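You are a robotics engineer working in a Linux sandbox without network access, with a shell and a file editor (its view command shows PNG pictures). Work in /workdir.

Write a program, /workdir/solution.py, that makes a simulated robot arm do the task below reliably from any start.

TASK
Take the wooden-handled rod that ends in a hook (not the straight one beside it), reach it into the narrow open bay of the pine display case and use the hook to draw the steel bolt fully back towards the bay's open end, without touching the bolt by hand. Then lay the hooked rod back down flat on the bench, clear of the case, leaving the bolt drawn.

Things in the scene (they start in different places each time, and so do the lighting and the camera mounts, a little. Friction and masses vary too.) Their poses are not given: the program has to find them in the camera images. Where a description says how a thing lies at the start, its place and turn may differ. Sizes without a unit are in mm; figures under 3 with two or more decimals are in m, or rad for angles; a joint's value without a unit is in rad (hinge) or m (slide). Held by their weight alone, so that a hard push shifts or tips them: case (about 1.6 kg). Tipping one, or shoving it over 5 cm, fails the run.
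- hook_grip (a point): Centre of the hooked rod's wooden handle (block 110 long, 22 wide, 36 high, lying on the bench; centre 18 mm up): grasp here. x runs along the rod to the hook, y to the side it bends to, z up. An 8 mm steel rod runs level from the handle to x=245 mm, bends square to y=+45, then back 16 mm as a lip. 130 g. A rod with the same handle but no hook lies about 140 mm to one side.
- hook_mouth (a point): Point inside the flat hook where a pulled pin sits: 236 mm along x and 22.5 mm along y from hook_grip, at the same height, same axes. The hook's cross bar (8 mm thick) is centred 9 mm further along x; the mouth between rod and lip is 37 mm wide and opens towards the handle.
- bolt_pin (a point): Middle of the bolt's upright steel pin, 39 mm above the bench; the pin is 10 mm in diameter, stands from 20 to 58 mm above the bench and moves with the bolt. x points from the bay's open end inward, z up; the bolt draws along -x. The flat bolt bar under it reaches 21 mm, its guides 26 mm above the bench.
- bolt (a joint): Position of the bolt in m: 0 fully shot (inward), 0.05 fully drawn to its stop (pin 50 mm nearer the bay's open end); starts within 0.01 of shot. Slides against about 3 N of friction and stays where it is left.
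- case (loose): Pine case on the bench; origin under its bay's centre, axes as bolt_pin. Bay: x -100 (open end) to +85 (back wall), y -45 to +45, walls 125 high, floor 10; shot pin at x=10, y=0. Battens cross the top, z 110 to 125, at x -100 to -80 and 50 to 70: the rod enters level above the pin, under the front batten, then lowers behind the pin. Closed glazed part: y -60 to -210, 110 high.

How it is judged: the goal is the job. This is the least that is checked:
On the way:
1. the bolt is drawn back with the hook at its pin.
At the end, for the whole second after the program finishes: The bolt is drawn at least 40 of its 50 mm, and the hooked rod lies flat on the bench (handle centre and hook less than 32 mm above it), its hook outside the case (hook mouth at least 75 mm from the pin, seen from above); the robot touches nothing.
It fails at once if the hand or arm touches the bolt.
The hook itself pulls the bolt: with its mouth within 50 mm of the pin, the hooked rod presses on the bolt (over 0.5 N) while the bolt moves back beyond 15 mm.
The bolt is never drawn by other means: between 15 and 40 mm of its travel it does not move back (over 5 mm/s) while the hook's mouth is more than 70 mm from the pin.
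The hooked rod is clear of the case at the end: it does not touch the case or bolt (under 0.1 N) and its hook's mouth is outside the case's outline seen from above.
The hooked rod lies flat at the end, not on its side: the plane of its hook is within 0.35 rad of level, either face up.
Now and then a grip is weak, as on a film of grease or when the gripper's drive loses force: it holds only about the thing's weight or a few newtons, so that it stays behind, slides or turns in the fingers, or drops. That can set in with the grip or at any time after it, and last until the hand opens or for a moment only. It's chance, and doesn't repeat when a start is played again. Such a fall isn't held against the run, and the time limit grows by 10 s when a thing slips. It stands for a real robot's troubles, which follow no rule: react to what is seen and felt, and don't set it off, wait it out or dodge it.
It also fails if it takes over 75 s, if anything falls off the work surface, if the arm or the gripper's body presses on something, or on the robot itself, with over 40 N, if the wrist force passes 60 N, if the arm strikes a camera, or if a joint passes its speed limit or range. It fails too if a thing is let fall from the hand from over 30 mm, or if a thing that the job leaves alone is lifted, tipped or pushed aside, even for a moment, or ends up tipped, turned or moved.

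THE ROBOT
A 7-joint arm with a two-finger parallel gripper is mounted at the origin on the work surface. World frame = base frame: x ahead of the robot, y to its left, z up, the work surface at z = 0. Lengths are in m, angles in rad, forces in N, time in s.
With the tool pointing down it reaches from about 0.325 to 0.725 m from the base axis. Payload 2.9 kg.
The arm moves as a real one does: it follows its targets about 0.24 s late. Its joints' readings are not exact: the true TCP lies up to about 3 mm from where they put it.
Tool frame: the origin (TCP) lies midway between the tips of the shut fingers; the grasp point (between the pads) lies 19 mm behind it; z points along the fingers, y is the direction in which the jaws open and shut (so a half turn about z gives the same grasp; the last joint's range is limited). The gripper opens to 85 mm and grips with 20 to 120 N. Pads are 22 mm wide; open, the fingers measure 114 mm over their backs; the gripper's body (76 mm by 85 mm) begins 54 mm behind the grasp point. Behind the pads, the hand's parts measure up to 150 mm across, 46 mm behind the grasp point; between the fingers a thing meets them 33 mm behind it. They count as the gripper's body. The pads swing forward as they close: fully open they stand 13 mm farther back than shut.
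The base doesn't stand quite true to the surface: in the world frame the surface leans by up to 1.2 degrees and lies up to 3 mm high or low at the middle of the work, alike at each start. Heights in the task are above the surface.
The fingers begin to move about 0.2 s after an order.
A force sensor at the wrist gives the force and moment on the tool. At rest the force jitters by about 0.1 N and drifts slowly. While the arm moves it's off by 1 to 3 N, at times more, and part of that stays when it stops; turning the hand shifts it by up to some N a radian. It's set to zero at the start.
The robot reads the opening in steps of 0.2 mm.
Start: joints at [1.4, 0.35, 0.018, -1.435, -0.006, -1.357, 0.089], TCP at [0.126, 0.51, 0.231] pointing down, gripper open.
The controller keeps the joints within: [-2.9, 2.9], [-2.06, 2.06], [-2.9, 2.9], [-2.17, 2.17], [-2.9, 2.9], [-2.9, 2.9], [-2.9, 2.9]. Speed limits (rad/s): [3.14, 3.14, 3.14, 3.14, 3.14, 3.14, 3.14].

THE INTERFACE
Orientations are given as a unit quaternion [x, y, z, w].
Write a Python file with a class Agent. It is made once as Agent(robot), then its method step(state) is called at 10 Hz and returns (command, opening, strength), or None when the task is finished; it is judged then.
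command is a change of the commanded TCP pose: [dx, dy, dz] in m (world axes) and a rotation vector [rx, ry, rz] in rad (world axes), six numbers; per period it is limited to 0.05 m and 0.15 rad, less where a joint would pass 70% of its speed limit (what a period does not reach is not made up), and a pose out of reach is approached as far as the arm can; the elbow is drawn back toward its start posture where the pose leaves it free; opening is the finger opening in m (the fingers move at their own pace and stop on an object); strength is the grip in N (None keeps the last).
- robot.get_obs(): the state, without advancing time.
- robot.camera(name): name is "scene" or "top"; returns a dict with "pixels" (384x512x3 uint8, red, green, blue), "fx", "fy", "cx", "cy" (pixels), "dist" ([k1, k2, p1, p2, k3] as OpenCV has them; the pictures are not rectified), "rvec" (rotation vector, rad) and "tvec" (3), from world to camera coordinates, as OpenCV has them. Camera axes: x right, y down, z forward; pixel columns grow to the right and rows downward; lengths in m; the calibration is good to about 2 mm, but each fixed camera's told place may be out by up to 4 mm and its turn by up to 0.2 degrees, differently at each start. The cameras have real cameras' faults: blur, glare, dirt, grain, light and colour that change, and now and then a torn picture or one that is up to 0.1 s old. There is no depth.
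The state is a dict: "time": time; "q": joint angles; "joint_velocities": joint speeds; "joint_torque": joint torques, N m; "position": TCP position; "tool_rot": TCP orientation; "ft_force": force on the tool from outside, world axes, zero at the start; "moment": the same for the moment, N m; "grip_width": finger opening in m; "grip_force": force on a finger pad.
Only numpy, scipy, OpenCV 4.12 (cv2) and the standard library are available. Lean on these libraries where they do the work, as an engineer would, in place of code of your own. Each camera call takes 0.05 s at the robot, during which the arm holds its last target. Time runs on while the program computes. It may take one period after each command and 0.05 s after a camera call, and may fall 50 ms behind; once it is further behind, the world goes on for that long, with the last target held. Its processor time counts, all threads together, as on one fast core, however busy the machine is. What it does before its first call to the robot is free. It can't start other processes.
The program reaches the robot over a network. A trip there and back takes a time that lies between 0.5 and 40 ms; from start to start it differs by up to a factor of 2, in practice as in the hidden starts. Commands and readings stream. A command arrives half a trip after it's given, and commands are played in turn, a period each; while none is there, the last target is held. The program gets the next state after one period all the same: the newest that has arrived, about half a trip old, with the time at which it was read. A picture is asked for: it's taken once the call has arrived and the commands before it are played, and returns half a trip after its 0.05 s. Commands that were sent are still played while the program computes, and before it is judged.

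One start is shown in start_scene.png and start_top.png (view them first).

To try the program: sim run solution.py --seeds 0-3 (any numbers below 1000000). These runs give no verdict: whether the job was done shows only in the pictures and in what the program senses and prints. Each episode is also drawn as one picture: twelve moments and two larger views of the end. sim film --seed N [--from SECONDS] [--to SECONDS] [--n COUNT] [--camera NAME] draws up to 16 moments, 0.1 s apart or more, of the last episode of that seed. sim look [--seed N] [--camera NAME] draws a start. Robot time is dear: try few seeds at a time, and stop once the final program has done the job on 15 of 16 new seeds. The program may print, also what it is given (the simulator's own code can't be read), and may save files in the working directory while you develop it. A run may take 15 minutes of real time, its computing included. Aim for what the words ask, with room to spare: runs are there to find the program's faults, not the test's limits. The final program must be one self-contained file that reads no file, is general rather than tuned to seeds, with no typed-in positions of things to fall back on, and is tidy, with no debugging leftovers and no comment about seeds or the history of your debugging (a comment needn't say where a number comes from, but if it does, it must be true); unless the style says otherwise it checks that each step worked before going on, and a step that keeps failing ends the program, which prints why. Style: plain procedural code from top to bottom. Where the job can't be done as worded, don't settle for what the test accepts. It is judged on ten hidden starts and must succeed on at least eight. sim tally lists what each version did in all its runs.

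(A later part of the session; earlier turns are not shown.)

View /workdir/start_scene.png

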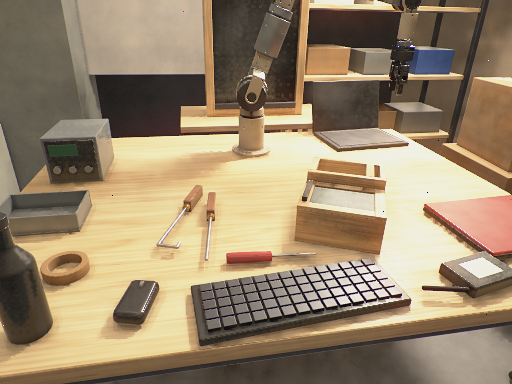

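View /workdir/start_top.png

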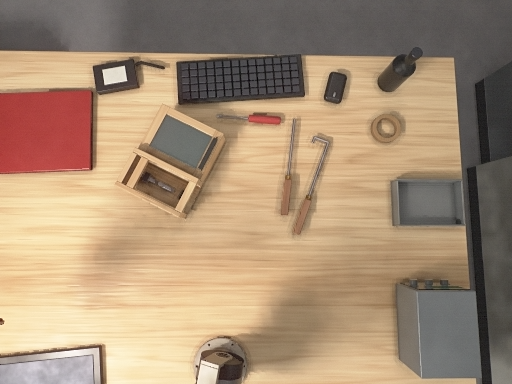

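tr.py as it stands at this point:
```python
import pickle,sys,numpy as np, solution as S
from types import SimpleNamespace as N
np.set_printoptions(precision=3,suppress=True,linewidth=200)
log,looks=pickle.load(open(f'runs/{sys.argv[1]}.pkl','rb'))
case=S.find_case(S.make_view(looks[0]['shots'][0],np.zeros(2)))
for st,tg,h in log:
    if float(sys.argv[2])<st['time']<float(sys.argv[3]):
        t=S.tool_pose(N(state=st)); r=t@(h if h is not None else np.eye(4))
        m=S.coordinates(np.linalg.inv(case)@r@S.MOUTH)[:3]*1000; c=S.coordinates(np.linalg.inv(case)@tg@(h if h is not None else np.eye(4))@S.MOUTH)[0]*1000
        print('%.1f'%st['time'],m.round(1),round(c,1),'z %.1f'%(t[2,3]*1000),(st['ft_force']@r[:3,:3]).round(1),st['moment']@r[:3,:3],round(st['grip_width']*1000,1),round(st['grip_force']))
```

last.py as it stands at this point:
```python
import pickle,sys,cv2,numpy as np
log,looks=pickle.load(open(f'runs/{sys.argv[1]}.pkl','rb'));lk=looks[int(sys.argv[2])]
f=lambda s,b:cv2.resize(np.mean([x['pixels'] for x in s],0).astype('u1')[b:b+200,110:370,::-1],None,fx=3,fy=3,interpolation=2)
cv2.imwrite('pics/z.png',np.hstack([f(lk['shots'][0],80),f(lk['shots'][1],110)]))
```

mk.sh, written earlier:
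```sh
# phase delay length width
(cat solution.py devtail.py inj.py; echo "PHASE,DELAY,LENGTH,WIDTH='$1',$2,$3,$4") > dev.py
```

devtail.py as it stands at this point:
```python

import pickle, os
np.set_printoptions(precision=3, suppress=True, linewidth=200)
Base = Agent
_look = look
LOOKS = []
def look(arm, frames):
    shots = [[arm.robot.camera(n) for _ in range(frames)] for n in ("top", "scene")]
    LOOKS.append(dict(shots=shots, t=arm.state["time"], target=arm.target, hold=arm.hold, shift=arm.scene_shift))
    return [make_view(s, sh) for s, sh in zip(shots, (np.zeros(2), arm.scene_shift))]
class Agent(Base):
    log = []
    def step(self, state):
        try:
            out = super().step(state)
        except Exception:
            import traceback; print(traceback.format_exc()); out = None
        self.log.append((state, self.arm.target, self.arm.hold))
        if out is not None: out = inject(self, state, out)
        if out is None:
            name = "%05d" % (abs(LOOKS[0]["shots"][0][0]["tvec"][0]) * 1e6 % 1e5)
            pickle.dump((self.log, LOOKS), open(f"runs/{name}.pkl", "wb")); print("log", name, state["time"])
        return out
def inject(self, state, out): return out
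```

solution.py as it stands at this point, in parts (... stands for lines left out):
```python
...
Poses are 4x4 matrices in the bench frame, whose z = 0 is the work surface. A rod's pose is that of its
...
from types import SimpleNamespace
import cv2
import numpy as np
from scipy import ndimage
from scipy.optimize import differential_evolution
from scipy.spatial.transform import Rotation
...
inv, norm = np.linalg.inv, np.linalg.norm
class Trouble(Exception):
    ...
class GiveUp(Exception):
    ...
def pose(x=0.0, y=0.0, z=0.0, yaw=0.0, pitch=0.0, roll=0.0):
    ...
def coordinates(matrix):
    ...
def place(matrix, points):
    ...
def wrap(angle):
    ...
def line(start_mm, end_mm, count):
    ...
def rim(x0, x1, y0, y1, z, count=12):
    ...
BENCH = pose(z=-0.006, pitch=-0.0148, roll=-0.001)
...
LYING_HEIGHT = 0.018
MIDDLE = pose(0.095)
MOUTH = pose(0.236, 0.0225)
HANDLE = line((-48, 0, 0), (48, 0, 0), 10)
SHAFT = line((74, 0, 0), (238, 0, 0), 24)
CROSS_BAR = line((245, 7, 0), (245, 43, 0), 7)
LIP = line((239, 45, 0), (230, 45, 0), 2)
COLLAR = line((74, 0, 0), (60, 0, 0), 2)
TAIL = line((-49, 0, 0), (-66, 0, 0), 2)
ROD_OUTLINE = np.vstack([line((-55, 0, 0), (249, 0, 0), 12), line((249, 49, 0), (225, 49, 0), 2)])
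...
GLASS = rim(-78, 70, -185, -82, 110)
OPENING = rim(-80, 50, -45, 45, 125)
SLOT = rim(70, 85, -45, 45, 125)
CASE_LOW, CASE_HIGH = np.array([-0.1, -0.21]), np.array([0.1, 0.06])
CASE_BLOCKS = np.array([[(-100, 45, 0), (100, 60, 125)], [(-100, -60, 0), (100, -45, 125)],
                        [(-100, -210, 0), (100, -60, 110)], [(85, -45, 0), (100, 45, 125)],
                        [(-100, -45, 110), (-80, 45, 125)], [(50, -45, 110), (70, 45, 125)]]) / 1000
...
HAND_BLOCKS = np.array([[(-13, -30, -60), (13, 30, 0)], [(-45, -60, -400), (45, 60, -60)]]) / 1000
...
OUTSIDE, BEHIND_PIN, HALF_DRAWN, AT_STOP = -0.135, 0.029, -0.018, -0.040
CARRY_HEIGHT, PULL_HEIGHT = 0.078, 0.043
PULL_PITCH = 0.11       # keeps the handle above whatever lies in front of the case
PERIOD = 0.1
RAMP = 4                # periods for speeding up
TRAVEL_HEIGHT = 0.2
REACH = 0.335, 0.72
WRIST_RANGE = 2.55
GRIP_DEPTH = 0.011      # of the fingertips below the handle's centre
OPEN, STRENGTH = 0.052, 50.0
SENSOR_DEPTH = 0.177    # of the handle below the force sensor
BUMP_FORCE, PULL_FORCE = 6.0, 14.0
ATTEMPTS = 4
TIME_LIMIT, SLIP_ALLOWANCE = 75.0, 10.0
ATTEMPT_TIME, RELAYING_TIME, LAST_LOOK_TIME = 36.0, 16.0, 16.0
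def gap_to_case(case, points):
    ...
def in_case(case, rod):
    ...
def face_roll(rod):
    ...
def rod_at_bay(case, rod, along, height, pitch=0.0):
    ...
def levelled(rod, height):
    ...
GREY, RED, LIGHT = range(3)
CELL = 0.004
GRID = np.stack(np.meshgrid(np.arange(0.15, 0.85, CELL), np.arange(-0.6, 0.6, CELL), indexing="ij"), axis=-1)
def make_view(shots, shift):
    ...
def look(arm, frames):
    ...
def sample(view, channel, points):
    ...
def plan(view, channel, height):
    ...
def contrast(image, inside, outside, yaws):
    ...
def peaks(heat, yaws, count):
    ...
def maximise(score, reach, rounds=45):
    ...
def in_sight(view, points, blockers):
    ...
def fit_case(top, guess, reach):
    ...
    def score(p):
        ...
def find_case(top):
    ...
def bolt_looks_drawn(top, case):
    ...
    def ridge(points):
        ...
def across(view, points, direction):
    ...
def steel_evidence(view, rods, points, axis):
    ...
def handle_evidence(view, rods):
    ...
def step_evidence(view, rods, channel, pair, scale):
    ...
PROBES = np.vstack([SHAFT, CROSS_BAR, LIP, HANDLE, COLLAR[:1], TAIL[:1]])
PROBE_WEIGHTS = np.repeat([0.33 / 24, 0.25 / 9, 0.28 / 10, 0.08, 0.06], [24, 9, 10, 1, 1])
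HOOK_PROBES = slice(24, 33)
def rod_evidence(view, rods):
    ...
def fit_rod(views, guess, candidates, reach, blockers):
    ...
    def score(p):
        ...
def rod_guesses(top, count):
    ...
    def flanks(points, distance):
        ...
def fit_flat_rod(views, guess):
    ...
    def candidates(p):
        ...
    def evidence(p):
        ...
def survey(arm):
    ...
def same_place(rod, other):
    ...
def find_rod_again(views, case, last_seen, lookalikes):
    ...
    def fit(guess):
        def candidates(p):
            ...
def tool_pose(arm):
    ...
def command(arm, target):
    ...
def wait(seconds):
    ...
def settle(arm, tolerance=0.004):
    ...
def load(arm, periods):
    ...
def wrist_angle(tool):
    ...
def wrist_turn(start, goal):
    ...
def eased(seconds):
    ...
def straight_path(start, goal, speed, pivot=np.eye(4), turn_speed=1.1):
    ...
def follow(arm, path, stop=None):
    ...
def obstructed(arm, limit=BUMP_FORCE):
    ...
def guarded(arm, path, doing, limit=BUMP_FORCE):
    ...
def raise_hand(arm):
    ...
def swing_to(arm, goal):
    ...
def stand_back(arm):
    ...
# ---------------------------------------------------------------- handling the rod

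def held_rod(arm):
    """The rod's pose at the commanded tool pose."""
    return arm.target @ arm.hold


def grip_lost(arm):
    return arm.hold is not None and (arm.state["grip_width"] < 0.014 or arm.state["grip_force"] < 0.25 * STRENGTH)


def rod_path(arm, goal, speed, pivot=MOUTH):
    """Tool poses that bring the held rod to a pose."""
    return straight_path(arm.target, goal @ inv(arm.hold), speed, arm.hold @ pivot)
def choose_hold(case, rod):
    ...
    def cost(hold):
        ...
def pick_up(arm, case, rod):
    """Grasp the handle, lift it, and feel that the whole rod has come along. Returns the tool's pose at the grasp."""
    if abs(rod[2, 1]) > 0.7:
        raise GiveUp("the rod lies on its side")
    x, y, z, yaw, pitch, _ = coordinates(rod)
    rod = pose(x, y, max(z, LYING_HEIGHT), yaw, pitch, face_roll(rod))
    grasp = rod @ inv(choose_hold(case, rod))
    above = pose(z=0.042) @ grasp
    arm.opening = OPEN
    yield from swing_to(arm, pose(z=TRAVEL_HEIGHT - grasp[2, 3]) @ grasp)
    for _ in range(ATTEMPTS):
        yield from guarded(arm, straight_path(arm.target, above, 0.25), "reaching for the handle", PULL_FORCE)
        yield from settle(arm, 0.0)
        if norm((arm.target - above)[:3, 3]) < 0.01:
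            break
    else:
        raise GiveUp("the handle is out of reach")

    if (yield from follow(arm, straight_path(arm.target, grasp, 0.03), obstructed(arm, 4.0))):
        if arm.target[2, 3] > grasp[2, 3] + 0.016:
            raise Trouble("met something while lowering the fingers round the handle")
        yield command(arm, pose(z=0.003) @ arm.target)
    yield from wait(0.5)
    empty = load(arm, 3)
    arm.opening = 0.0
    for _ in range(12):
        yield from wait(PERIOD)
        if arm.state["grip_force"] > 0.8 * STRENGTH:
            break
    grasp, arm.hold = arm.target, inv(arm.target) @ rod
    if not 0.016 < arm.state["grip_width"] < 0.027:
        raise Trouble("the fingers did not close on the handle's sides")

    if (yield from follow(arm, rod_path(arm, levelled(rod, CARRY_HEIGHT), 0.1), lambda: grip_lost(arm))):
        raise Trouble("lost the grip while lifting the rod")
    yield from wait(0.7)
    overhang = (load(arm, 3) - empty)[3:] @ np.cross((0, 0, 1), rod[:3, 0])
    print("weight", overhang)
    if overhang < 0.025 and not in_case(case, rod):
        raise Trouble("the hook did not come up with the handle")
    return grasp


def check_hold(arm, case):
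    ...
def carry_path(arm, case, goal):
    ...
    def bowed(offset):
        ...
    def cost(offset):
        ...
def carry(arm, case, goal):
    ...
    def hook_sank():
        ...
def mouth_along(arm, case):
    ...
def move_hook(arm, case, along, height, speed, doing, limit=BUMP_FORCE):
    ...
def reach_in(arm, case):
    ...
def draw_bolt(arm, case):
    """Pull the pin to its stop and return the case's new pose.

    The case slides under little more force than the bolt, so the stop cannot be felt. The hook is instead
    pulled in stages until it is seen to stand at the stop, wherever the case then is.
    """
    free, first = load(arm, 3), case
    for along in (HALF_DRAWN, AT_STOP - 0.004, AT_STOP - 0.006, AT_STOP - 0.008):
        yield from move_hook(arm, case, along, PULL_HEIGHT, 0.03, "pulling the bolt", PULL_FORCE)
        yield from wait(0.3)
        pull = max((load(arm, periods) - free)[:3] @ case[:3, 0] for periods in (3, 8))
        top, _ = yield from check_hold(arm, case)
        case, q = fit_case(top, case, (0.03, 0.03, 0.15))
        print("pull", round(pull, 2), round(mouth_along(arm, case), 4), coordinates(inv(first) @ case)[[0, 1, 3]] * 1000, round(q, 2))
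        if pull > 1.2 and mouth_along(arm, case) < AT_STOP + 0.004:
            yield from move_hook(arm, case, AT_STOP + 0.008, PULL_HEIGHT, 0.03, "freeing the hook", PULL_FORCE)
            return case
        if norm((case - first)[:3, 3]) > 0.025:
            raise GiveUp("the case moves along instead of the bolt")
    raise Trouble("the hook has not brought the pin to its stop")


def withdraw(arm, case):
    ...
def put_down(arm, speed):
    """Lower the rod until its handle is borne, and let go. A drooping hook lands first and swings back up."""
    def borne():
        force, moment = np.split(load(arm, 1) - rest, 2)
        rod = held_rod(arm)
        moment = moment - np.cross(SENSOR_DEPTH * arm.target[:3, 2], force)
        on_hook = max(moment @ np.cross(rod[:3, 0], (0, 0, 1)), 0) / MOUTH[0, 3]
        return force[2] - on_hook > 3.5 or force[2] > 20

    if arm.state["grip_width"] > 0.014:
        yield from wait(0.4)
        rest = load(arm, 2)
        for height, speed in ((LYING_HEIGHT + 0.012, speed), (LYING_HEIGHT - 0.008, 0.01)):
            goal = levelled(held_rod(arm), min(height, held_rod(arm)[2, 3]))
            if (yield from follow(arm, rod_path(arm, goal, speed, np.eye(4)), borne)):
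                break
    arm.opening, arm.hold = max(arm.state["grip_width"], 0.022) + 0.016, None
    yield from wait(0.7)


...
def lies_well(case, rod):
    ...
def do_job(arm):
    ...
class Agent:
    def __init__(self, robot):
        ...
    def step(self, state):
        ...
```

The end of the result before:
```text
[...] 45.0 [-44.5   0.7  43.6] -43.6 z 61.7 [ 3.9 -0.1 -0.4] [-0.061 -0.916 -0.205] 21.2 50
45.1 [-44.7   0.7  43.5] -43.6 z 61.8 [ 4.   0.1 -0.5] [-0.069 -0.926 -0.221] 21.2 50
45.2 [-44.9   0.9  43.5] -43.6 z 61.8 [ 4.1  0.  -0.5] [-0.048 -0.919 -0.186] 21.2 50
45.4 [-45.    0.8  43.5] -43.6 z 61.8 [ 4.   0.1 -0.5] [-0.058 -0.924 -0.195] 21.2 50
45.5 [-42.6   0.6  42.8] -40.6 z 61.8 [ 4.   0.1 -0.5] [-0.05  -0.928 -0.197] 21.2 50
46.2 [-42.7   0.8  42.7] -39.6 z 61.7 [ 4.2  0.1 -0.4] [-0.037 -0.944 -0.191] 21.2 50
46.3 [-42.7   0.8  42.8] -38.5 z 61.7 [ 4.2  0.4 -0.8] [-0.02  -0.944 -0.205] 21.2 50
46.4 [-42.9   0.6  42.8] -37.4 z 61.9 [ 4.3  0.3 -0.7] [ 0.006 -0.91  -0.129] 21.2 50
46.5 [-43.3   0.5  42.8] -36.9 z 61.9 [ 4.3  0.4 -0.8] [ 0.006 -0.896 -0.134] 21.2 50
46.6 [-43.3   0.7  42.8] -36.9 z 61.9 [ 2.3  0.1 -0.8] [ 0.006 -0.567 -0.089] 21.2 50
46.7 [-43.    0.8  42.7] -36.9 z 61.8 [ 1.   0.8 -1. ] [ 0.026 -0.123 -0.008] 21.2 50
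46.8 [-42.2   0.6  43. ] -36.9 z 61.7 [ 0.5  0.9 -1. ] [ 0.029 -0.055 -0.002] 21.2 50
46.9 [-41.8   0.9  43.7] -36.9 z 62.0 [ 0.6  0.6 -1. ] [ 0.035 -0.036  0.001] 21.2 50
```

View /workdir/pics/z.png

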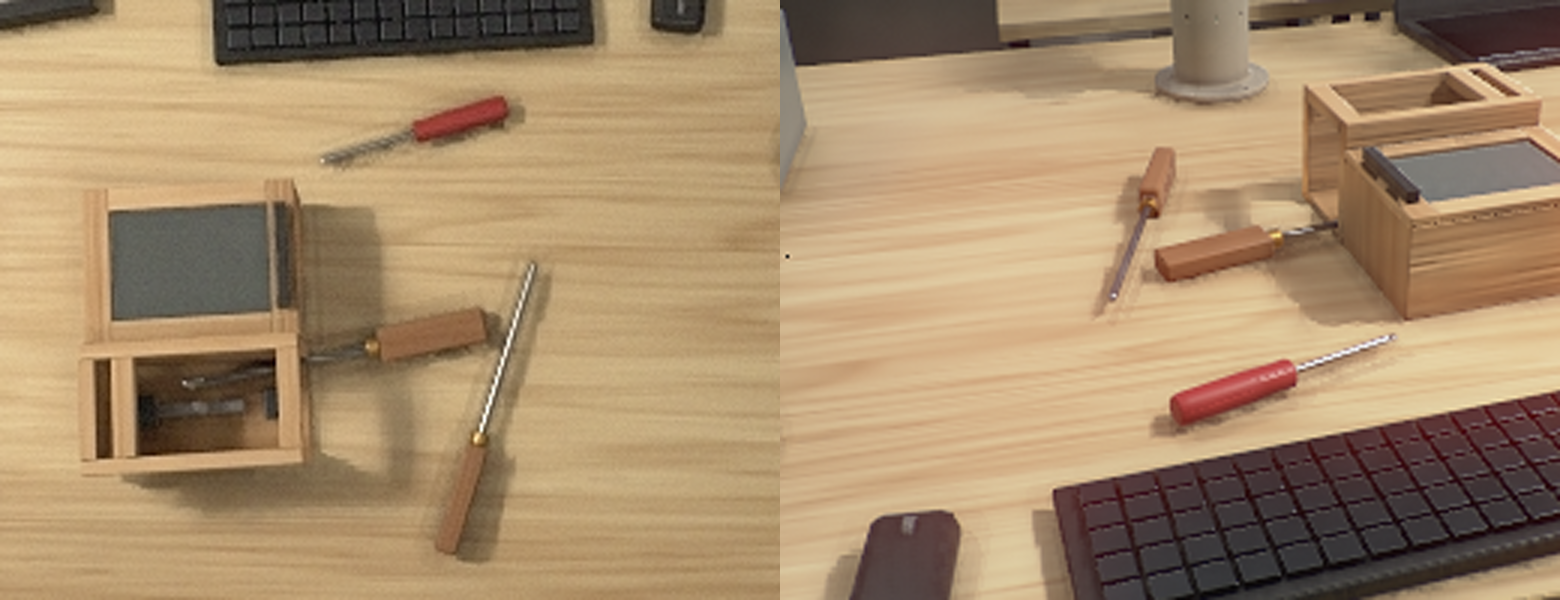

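```bash
cd /workdir; python3 - <<'E'
s=open('solution.py').read()
def sub(a,b,new):
    global s
    i=s.index(a); j=s.index(b,i); s=s[:i]+new+s[j:]
def rep(a,b):
    global s
    assert a in s,a; s=s.replace(a,b)
sub('        return force[2] - on_hook','    yield from wait(0.7)\n\n\n# ---','''        return force[2] - on_hook > 3.5 or force[2] > 20 or hand_empty(arm)

    yield from wait(0.5)
    rest = load(arm, 2)
    for height, speed in ((LYING_HEIGHT + 0.012, speed), (LYING_HEIGHT - 0.008, 0.01)):
        goal = levelled(held_rod(arm), min(height, held_rod(arm)[2, 3]))
        if hand_empty(arm) or (yield from follow(arm, rod_path(arm, goal, speed, np.eye(4)), borne)):
            break
    if not hand_empty(arm):
        arm.opening = arm.state["grip_width"] + 0.016
    arm.hold = None
''')
rep('''def grip_lost(arm):
    return arm.hold is not None and (arm.state["grip_width"] < 0.014 or''','''def hand_empty(arm):
    return arm.state["grip_width"] < 0.014


def grip_lost(arm):
    return arm.hold is not None and (hand_empty(arm) or''')
open('solution.py','w').write(s)
s=open('devtail.py').read()
rep('''        try:
            out = super().step(state)''','''        try:
            out = super().step(mask(self, state))''')
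s+='def mask(self, state): return state\n'
open('devtail.py','w').write(s)
open('inj.py','a').write('''def mask(self, state):
    return dict(state, grip_force=50.0) if DELAY < getattr(self, "n", 0) < DELAY + LENGTH + 8 else state
''')
E
sh mk.sh carry 12 2 0.0214; sim run dev.py --seeds 3;  sh mk.sh "pulling the bolt" 12 4 0.0215; sim run dev.py --seeds 10
```

```text
seed 3: ran (42.97 s, 2.76 s of it while the program computed)
  peaks (forces smoothed over 0.04 s; joint_speed as a share of its limit): {'wrist_N': 11.43, 'joint_speed': 0.61}
  printed:
    found 2.875 [0.493 0.13  0.    1.616 0.    0.   ] [ 0.459 -0.36   0.018  0.526  0.     0.   ]
    weight 0.07047026393461621
    INJECT 14.075 0.02139 51.183820366859436
    INJECT 14.175 0.02139 51.19049370288849
    hold 15.2 0.73 [ -1.37    3.006  -4.035  -0.    -10.941   0.   ]
    hold 19.8 0.55 [ 2.055  0.802  0.045  0.    18.099  0.   ]
    hold 23.1 0.58 [ -0.735   0.843  -0.224  -0.    -13.705  -0.   ]
    pull 2.84 -0.0191 [ 0.699  0.345 -4.085] 0.77
    hold 25.7 0.61 [-0.339 -0.364  0.618  0.    -3.184 -0.   ]
    pull 3.98 -0.039 [-4.426  0.027 24.34 ] 0.77
    hold 29.8 0.68 [-0.96  -0.278  0.689 -0.     1.79  -0.   ]
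    ridge 0.20044284 0.2332226
    after 40.65 [0.493 0.125 0.    1.642 0.    0.   ] [ 0.463 -0.365  0.019  0.578  0.008  0.   ]
    done: the bolt is drawn and the rod lies flat, clear of the case
    log 69670 40.65
seed 3 drawn, picture: /workdir/pics/film_28_3.png
1 run
seed 10: ran (44.16 s, 2.09 s of it while the program computed)
  peaks (forces smoothed over 0.04 s; joint_speed as a share of its limit): {'wrist_N': 14.52, 'joint_speed': 0.39}
  printed:
    found 2.55 [0.457 0.165 0.    1.627 0.    0.   ] [ 0.451 -0.197  0.018 -1.635  0.     0.   ]
    weight 0.05245959565180115
    hold 15.8 0.68 [-4.66   2.339 -0.593 -0.    -0.166 -0.   ]
    hold 20.5 0.56 [ 1.28  -2.683  0.273  0.     1.187  0.   ]
    INJECT 22.15 0.021204 50.498841404914856
    INJECT 22.25 0.021204 50.535308718681335
    INJECT 22.35 0.021204 50.50139844417572
    INJECT 22.45 0.021204 50.513851046562195
    hold 23.8 0.68 [-2.195 -0.448  1.096 -0.     4.736  0.   ]
    pull 2.47 -0.0207 [ 0.51   0.575 -4.345] 0.73
    hold 26.2 0.66 [ -1.429   0.136  -0.565  -0.    -10.791   0.   ]
    pull 3.62 -0.043 [-1.677  0.202  1.151] 0.77
    hold 30.1 0.68 [ 1.632  2.971 -1.078  0.     4.641 -0.   ]
    ridge 0.28748623 0.29294106
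    after 42.0167 [0.458 0.162 0.    1.634 0.    0.   ] [ 0.451 -0.197  0.018 -1.639 -0.     0.   ]
    done: the bolt is drawn and the rod lies flat, clear of the case
    log 02181 42.0167
seed 10 drawn, picture: /workdir/pics/film_29_10.png
1 run
```

```bash
cd /workdir; sh mk.sh carry 12 2 0.0219; sim run dev.py --seeds 14
```

```text
seed 14: ran (42.88 s, 3.63 s of it while the program computed)
  peaks (forces smoothed over 0.04 s; joint_speed as a share of its limit): {'wrist_N': 13.34, 'joint_speed': 0.4}
  printed:
    found 4.2167 [0.519 0.192 0.    1.177 0.    0.   ] [ 0.445 -0.384  0.018  1.193  0.     0.   ]
    weight 0.0621414523489091
    INJECT 14.1167 0.021204 52.802948355674744
    INJECT 14.2167 0.021204 52.80122637748718
    hold 15.3 0.65 [ 1.495  1.239  0.677 -0.     9.663 -0.   ]
    hold 19.9 0.6 [ 0.861  0.212  0.198 -0.    14.835 -0.   ]
    hold 23.1 0.64 [ -0.939  -0.054  -0.798  -0.    -15.677   0.   ]
    pull 2.68 -0.0184 [-0.266 -0.103 -0.748] 0.69
    hold 25.7 0.63 [-1.546 -1.525  0.97   0.    -9.292  0.   ]
    pull 4.42 -0.0411 [-4.428  0.408 20.161] 0.74
    hold 29.8 0.65 [ 1.859  0.943 -1.876 -0.     2.261  0.   ]
    ridge 0.15350729 0.17831028
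    after 40.6833 [0.516 0.188 0.    1.199 0.    0.   ] [ 0.443 -0.384  0.018  1.187 -0.005  0.   ]
    done: the bolt is drawn and the rod lies flat, clear of the case
    log 93995 40.6833
seed 14 drawn, picture: /workdir/pics/film_30_14.png
1 run
```

```bash
cd /workdir; cat > inj2.py <<'E'
def phases(gen):
    out = []
    while gen is not None and hasattr(gen, "gi_frame") and gen.gi_frame is not None:
        out.append(gen.gi_frame.f_code.co_name); out.append(str(gen.gi_frame.f_locals.get("doing", ""))); gen = gen.gi_yieldfrom
    return out
H = dict(a=0.0, old=None, n=0, hist=[0.0] * 4, sign=0)
_choose = choose_hold
def choose_hold(case, rod):
    H["hold"] = H.get("hold", _choose(case, rod)); return _choose(case, rod)
def D(a): return H["hold"] @ pose(pitch=-a) @ inv(H["hold"]) if "hold" in H else np.eye(4)
def inject(self, state, out):
    if PHASE in phases(self.job) or H["n"] > DELAY: H["n"] += 1
    want = ANGLE if H["n"] <= DELAY and "hold" in H else 0.0
    if H["n"] == DELAY + 1: print("INJECT", state["time"])
    H["a"] += np.clip(want - H["a"], -0.06, 0.02); H["hist"].append(H["a"])
    new = BENCH @ self.arm.target @ D(H["a"]); 
    old = BENCH @ self.arm.target; prev = old.copy(); prev[:3, 3] -= out[0][:3]; prev[:3, :3] = Rotation.from_rotvec(-out[0][3:]).as_matrix() @ old[:3, :3]
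    old = prev @ D(H["hist"][-2])
    return np.r_[new[:3, 3] - old[:3, 3], Rotation.from_matrix(new[:3, :3] @ old[:3, :3].T).as_rotvec()], out[1], out[2]
def mask(self, state):
    t = BENCH @ tool_pose(SimpleNamespace(state=state)) @ inv(D(H["hist"][-3]))
    return dict(state, position=t[:3, 3], tool_rot=Rotation.from_matrix(t[:3, :3]).as_quat())
E
cat > mk2.sh <<'E'
(cat solution.py devtail.py inj2.py; echo "PHASE,DELAY,ANGLE='$1',$2,$3") > dev.py
E
sh mk2.sh carry 12 0.28; sim run dev.py --seeds 1;  sh mk2.sh "reaching into the bay" 12 0.17; sim run dev.py --seeds 11
```

```text
seed 1: ran (62.49 s, 2.02 s of it while the program computed)
  peaks (forces smoothed over 0.04 s; joint_speed as a share of its limit): {'wrist_N': 17.07, 'joint_speed': 0.79}
  printed:
    found 2.475 [0.51  0.138 0.    1.306 0.    0.   ] [ 0.574 -0.354  0.018  1.309  0.     0.   ]
    weight 0.11116429409546832
    INJECT 13.875
    hold 14.9 0.2 [ 33.31    6.208  -9.482   0.    -59.903   0.   ]
    14.9 s: the rod has slipped in the fingers
    after 25.3833 [0.51  0.138 0.    1.31  0.    0.   ] [ 0.432 -0.221  0.021  1.312 -0.016  0.   ]
    weight 0.03661749273959875
    hold 35.5 0.67 [ 0.995  3.334  0.964 -0.     3.706  0.   ]
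    hold 40.0 0.49 [-3.268 -2.622  0.592 -0.    -8.504 -0.   ]
    hold 43.1 0.63 [ 1.053  0.611  0.461  0.     3.829 -0.   ]
    pull 2.78 -0.0171 [ 0.117  0.532 -2.394] 0.65
    hold 45.7 0.59 [ 0.567  1.027 -0.4    0.    -0.464 -0.   ]
    pull 3.02 -0.0404 [-2.916  0.525  8.791] 0.7
    hold 49.7 0.68 [ 2.322  0.663 -1.108  0.     4.691  0.   ]
    ridge 0.17068207 0.22285865
    after 60.325 [0.509 0.135 0.    1.322 0.    0.   ] [ 0.569 -0.353  0.018  1.295 -0.003 -0.   ]
    done: the bolt is drawn and the rod lies flat, clear of the case
    log 61582 60.325
seed 1 drawn, picture: /workdir/pics/film_31_1.png
1 run
seed 11: ran (51.93 s, 3.32 s of it while the program computed)
  peaks (forces smoothed over 0.04 s; joint_speed as a share of its limit): {'wrist_N': 23.04, 'joint_speed': 0.36}
  printed:
    found 2.4833 [0.408 0.215 0.    1.748 0.    0.   ] [ 0.424 -0.22   0.018 -0.126  0.     0.   ]
    weight 0.13090726938225467
    hold 14.3 0.69 [  4.044   3.888  -2.304  -0.    -10.578   0.   ]
    INJECT 16.4333
    hold 18.6 0.45 [ 0.467 -0.209 -0.193 -0.    90.22   0.   ]
    18.6 s: the rod has slipped in the fingers
    after 28.4833 [0.402 0.215 0.    1.598 0.    0.   ] [ 0.468  0.021  0.017  1.784 -0.02   3.142]
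    weight 0.054047086739890206
    hold 40.1 0.52 [ 0.041 -2.476  0.967  0.    -3.392  0.   ]
    hold 43.8 0.49 [-2.21   1.693 -0.504  0.     5.099  0.   ]
    hold 47.0 0.49 [ 2.672 -5.432  2.148 -0.    -8.533 -0.   ]
    pull 1.26 -0.0179 [  2.733  21.403 -38.447] 0.26
    hold 49.8 0.49 [ 0.025  9.166 -3.944 -0.    -1.012  0.   ]
    pull 1.1 -0.0447 [  5.544  35.102 -87.655] 0.22
    giving up: the case moves along instead of the bolt
    log 59352 49.7583
seed 11 drawn, picture: /workdir/pics/film_32_11.png
1 run
```

```bash
cd /workdir; sim film --seed 11 --from 16 --to 49 --n 16 --camera top; python3 tr.py 59352 16.3 24.5 | awk 'NR%2'; python3 tr.py 61582 13.5 21.5 | awk 'NR%2'; python3 last.py 59352 3; ls -t pics | head -3
```

View /workdir/pics/z.png

```text
picture: /workdir/pics/part_1_11.png
16.3 [-64.3  -0.  119.9] -26.0 z 70.3 [-0.7 -0.5 -1.1] [ 0.015  0.234 -0.007] 21.2 49
16.5 [-48.3  -0.7 119.8] -6.0 z 70.3 [-1.   0.4 -1.1] [ 0.011  0.218 -0.007] 21.2 49
16.7 [-30.6  -2.5 109.8] 14.0 z 69.8 [-0.4  0.7 -1.3] [-0.003  0.198 -0.003] 21.2 49
16.9 [-4.3 -0.2 89.6] 26.5 z 70.0 [-1.2 -0.7 -0.7] [-0.085  0.904 -0.013] 21.2 49
17.1 [ 6.9 -0.6 80.9] 29.0 z 70.7 [-3.8 -0.1 -1.1] [0.046 0.674 0.09 ] 21.2 49
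17.3 [20.  -1.  79.1] 29.0 z 70.5 [-4.2 -0.2 -0.4] [-0.015  0.734  0.019] 21.2 49
17.5 [25.7 -0.7 76.7] 29.0 z 70.3 [-3.8 -0.7 -0.7] [0.001 0.737 0.034] 21.2 49
17.7 [27.6 -0.9 71.5] 29.0 z 70.2 [-4.4 -0.1 -0.2] [0.033 0.765 0.068] 21.2 49
17.9 [28.  -0.3 61.8] 29.0 z 67.3 [-6.2 -0.   4. ] [0.073 0.215 0.117] 21.2 49
18.1 [28.2  0.2 52.7] 29.0 z 64.6 [-5.2  0.1  2.3] [0.086 0.23  0.097] 21.2 49
18.3 [28.2  0.2 47.4] 29.0 z 63.3 [-5.6 -0.1  2.7] [0.074 0.184 0.081] 21.2 49
18.5 [28.1  0.2 45.7] 29.0 z 62.9 [-5.7 -0.1  3. ] [0.069 0.075 0.069] 21.2 49
19.3 [27.8  0.6 43.5] 29.0 z 61.4 [-5.2 -0.5  2.5] [ 0.004  0.187 -0.003] 21.2 49
19.5 [27.8  0.6 43.4] 29.0 z 61.3 [-5.4 -0.4  2.6] [-0.005  0.165  0.001] 21.2 49
19.7 [27.7  0.6 43.1] 29.0 z 61.0 [-5.8 -0.5  2.9] [-0.001  0.136 -0.005] 21.2 49
19.9 [27.7  0.6 42.9] 29.2 z 60.7 [-6.2 -0.4  3.2] [-0.008  0.097 -0.003] 21.2 49
20.1 [28.1  0.6 42.3] 29.5 z 59.4 [-5.5 -0.2  2.1] [-0.01   0.212 -0.003] 21.2 49
20.3 [29.8  0.6 41.5] 29.7 z 56.7 [-5.4 -0.4  3.5] [-0.013  0.051 -0.03 ] 21.2 49
20.5 [30.3  0.7 40.3] 29.9 z 53.1 [-5.2 -0.5  2.8] [-0.017  0.121 -0.009] 21.2 49
20.7 [29.9  0.6 39.1] 30.0 z 49.4 [-5.2 -0.4  2.3] [0.003 0.17  0.003] 21.2 49
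20.9 [29.6  0.6 37.9] 30.2 z 45.6 [-5.2 -0.1  2.5] [ 0.006  0.051 -0.   ] 21.2 49
21.1 [29.3  0.6 37.2] 30.3 z 42.1 [-5.6 -0.3  2.7] [0.006 0.138 0.   ] 21.2 49
21.3 [29.1  0.6 36. ] 30.4 z 38.2 [-5.1 -0.7  2.5] [ 0.008  0.173 -0.006] 21.2 49
21.5 [29.4  0.5 34.7] 30.4 z 34.2 [-5.4 -0.6  2.7] [ 0.013  0.076 -0.001] 21.2 49
21.7 [29.2  0.5 33.3] 30.4 z 30.3 [-5.1 -0.   2.5] [0.021 0.118 0.005] 21.2 49
21.9 [29.4  0.5 32. ] 30.4 z 26.4 [-4.7 -0.3  2.4] [ 0.011  0.149 -0.003] 21.2 49
22.1 [29.7  0.5 31.5] 30.4 z 23.8 [-5.1 -0.4  2.8] [0.023 0.046 0.003] 21.2 49
22.3 [29.9  0.5 30.7] 30.4 z 22.2 [-5.  -0.3  1.7] [ 0.014  0.204 -0.007] 21.2 49
22.5 [30.6  0.4 30. ] 30.4 z 20.9 [-5.  -0.4  2.5] [ 0.023  0.028 -0.002] 21.2 49
22.7 [30.6  0.2 28.8] 30.4 z 19.1 [-4.3  0.2  2.2] [ 0.097 -0.053  0.098] 21.2 49
22.9 [30.6  0.  27.1] 30.4 z 17.4 [-4.4  0.2  2.6] [ 0.127 -0.095  0.116] 21.2 49
23.1 [30.5 -0.5 24.9] 30.4 z 15.6 [-4.   0.3  1.8] [0.176 0.013 0.2  ] 21.2 49
23.3 [30.4 -0.9 22.9] 30.4 z 13.8 [-4.   0.7  2.1] [ 0.243 -0.125  0.283] 21.2 49
23.5 [30.3 -1.2 20.9] 30.4 z 12.1 [-3.7  0.7  2.1] [ 0.248 -0.047  0.301] 21.2 49
23.7 [30.3 -0.9 18.6] 30.4 z 9.6 [-3.9  0.6  2.2] [ 0.147 -0.087  0.168] 21.2 49
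23.9 [30.2 -0.6 16.5] 30.4 z 7.4 [-3.9  0.6  2.2] [ 0.134 -0.047  0.138] 21.2 49
24.1 [ 26.1 -49.5   5.1] 26.1 z 7.1 [ -1.1  -4.5 -22.1] [ 0.933  0.617 -0.128] 21.2 52
24.3 [ 26.1 -49.4   5.2] 26.1 z 7.1 [ -1.1  -3.8 -22.5] [ 0.8    0.591 -0.092] 21.2 52
24.5 [ 35.3 -47.9   5.2] 26.1 z 5.7 [4.2 0.  0.6] [ 0.013  0.281 -0.007] 37.2 0
13.6 [-196.1 -101.4  144.5] -160.2 z 69.2 [ 0.5  1.5 -0.9] [ 0.012  0.284 -0.035] 21.4 51
13.8 [-181.7  -73.7  144.6] -145.8 z 69.4 [ 0.5  1.  -0.9] [ 0.012  0.289 -0.033] 21.4 51
14.0 [-167.3  -45.8  144.7] -136.8 z 69.5 [ 1.4  1.7 -1. ] [ 0.018  0.265 -0.034] 21.4 51
14.2 [-158.1  -22.8  134.3] -135.0 z 69.2 [1.6 1.5 0.2] [ 0.064  0.226 -0.031] 21.4 51
14.4 [-141.5   -8.5  111.7] -135.0 z 68.6 [ 0.5  1.9 -0.6] [ 0.018  0.206 -0.038] 21.4 51
14.6 [-133.3   -2.3   90.4] -135.0 z 68.5 [ 1.7  2.1 -1.3] [ 0.033  0.094 -0.036] 21.4 51
14.8 [-133.5   -1.    81.5] -135.0 z 67.9 [ 1.4  1.3 -1.4] [ 0.022  0.055 -0.032] 21.4 51
15.5 [-133.5   -0.2   78.6] -135.0 z 67.6 [ 1.3  1.5 -1.2] [ 0.024  0.047 -0.03 ] 21.4 51
15.7 [-133.7   -0.1   78.5] -135.0 z 67.6 [ 1.4  1.6 -1.3] [ 0.019  0.044 -0.028] 21.4 51
15.9 [-134.1    0.4   78.3] -135.0 z 67.7 [ 1.2  1.6 -1. ] [ 0.002  0.043 -0.031] 21.4 51
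16.1 [-134.2    1.2   77.3] -135.0 z 66.7 [ 0.9  1.7 -1.3] [ 0.014  0.044 -0.032] 21.4 51
16.3 [-133.7    0.9   76.2] -135.0 z 65.2 [ 1.4  1.7 -1.2] [ 0.014  0.048 -0.033] 21.4 51
16.5 [-133.6   -0.1   73.9] -135.0 z 62.9 [ 1.1  1.8 -1.2] [ 0.022  0.05  -0.03 ] 21.4 51
16.7 [-133.7   -1.2   70.7] -135.0 z 59.8 [ 1.3  1.5 -0.6] [ 0.006  0.048 -0.035] 21.4 51
16.9 [-133.6   -1.3   66.7] -135.0 z 55.6 [0.8 1.8 1.3] [-0.019 -0.312 -0.032] 21.4 51
17.1 [-134.6   -2.3   62.6] -135.0 z 51.5 [0.9 0.9 1.3] [-0.084 -0.552 -0.109] 21.4 49
17.3 [-135.7   -1.5   58.3] -135.0 z 47.2 [0.9 0.9 2.2] [-0.094 -0.67  -0.162] 21.4 49
17.5 [-134.6   -0.2   54.2] -135.0 z 43.1 [0.8 1.2 2.8] [ 0.008 -0.693 -0.038] 21.4 49
17.7 [-133.6    0.2   50.2] -135.0 z 39.1 [0.7 1.8 2.1] [ 0.007 -0.467 -0.052] 21.4 49
17.9 [-133.3    0.4   46.2] -135.0 z 35.1 [1.  1.2 2.5] [ 0.011 -0.548 -0.044] 21.4 49
18.1 [-133.1    0.8   42.5] -135.0 z 31.3 [1.5 1.3 3.4] [ 0.009 -0.646 -0.018] 21.4 49
18.3 [-133.3    1.    38.3] -135.0 z 27.2 [1.4 1.7 5. ] [ 0.045 -0.77  -0.011] 21.4 49
18.5 [-133.6    1.    34.3] -135.0 z 23.2 [1.4 2.  3.7] [ 0.028 -0.564 -0.016] 21.4 49
18.7 [-133.7    0.9   31.4] -135.0 z 20.3 [1.2 1.6 5.1] [ 0.03  -0.752 -0.016] 21.4 49
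18.9 [-133.9    1.    30. ] -135.0 z 19.0 [0.8 1.7 5.1] [ 0.059 -0.704  0.012] 21.4 49
19.1 [-133.6    0.5   28.6] -135.0 z 17.5 [0.7 1.5 4.4] [ 0.026 -0.679 -0.021] 21.4 49
19.3 [-133.5    0.3   26.9] -135.0 z 15.8 [1.  1.5 5.1] [ 0.039 -0.783 -0.006] 21.4 49
19.5 [-133.5    0.1   24.9] -135.0 z 13.8 [0.6 1.6 4.2] [ 0.019 -0.651 -0.015] 21.4 49
19.7 [-133.5   -0.1   23. ] -135.0 z 11.9 [0.4 1.8 3.5] [ 0.001 -0.491 -0.029] 21.4 49
19.9 [-133.5   -0.2   21. ] -135.0 z 9.9 [0.5 1.7 5. ] [ 0.029 -0.697 -0.023] 21.4 49
20.1 [-133.5   -0.3   19. ] -135.0 z 7.9 [0.5 2.  4.4] [ 0.013 -0.596 -0.029] 21.4 49
20.3 [-133.5   -0.4   17. ] -133.5 z 6.0 [1.2 2.6 9.2] [ 0.145 -0.546 -0.032] 21.4 50
20.5 [-605.5   -0.3    6.1] -605.5 z 5.9 [ -1.4   4.3 -16.4] [-0.457 -0.594  0.027] 21.4 51
20.7 [-604.7   -0.4    4.9] -605.5 z 4.8 [-1.5  1.8  0.4] [-0.029 -0.022  0.032] 29.6 0
20.9 [-603.4   -1.3    4.8] -605.5 z 4.8 [-1.   1.8  0.1] [-0.014 -0.012  0.033] 37.4 0
21.1 [-603.2   -0.8    4.7] -605.5 z 4.8 [-1.2  1.6 -0.1] [-0.017 -0.008  0.032] 37.4 0
21.3 [-603.5    0.9    4.8] -605.5 z 4.9 [-1.5  1.2  0.3] [-0.002 -0.004  0.025] 37.4 0
21.5 [-604.2    1.5   19.1] -605.5 z 19.3 [-1.3  1.4  1.4] [-0.016 -0.001  0.034] 37.4 0
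z.png
part_1_11.png
film_32_11.png
```

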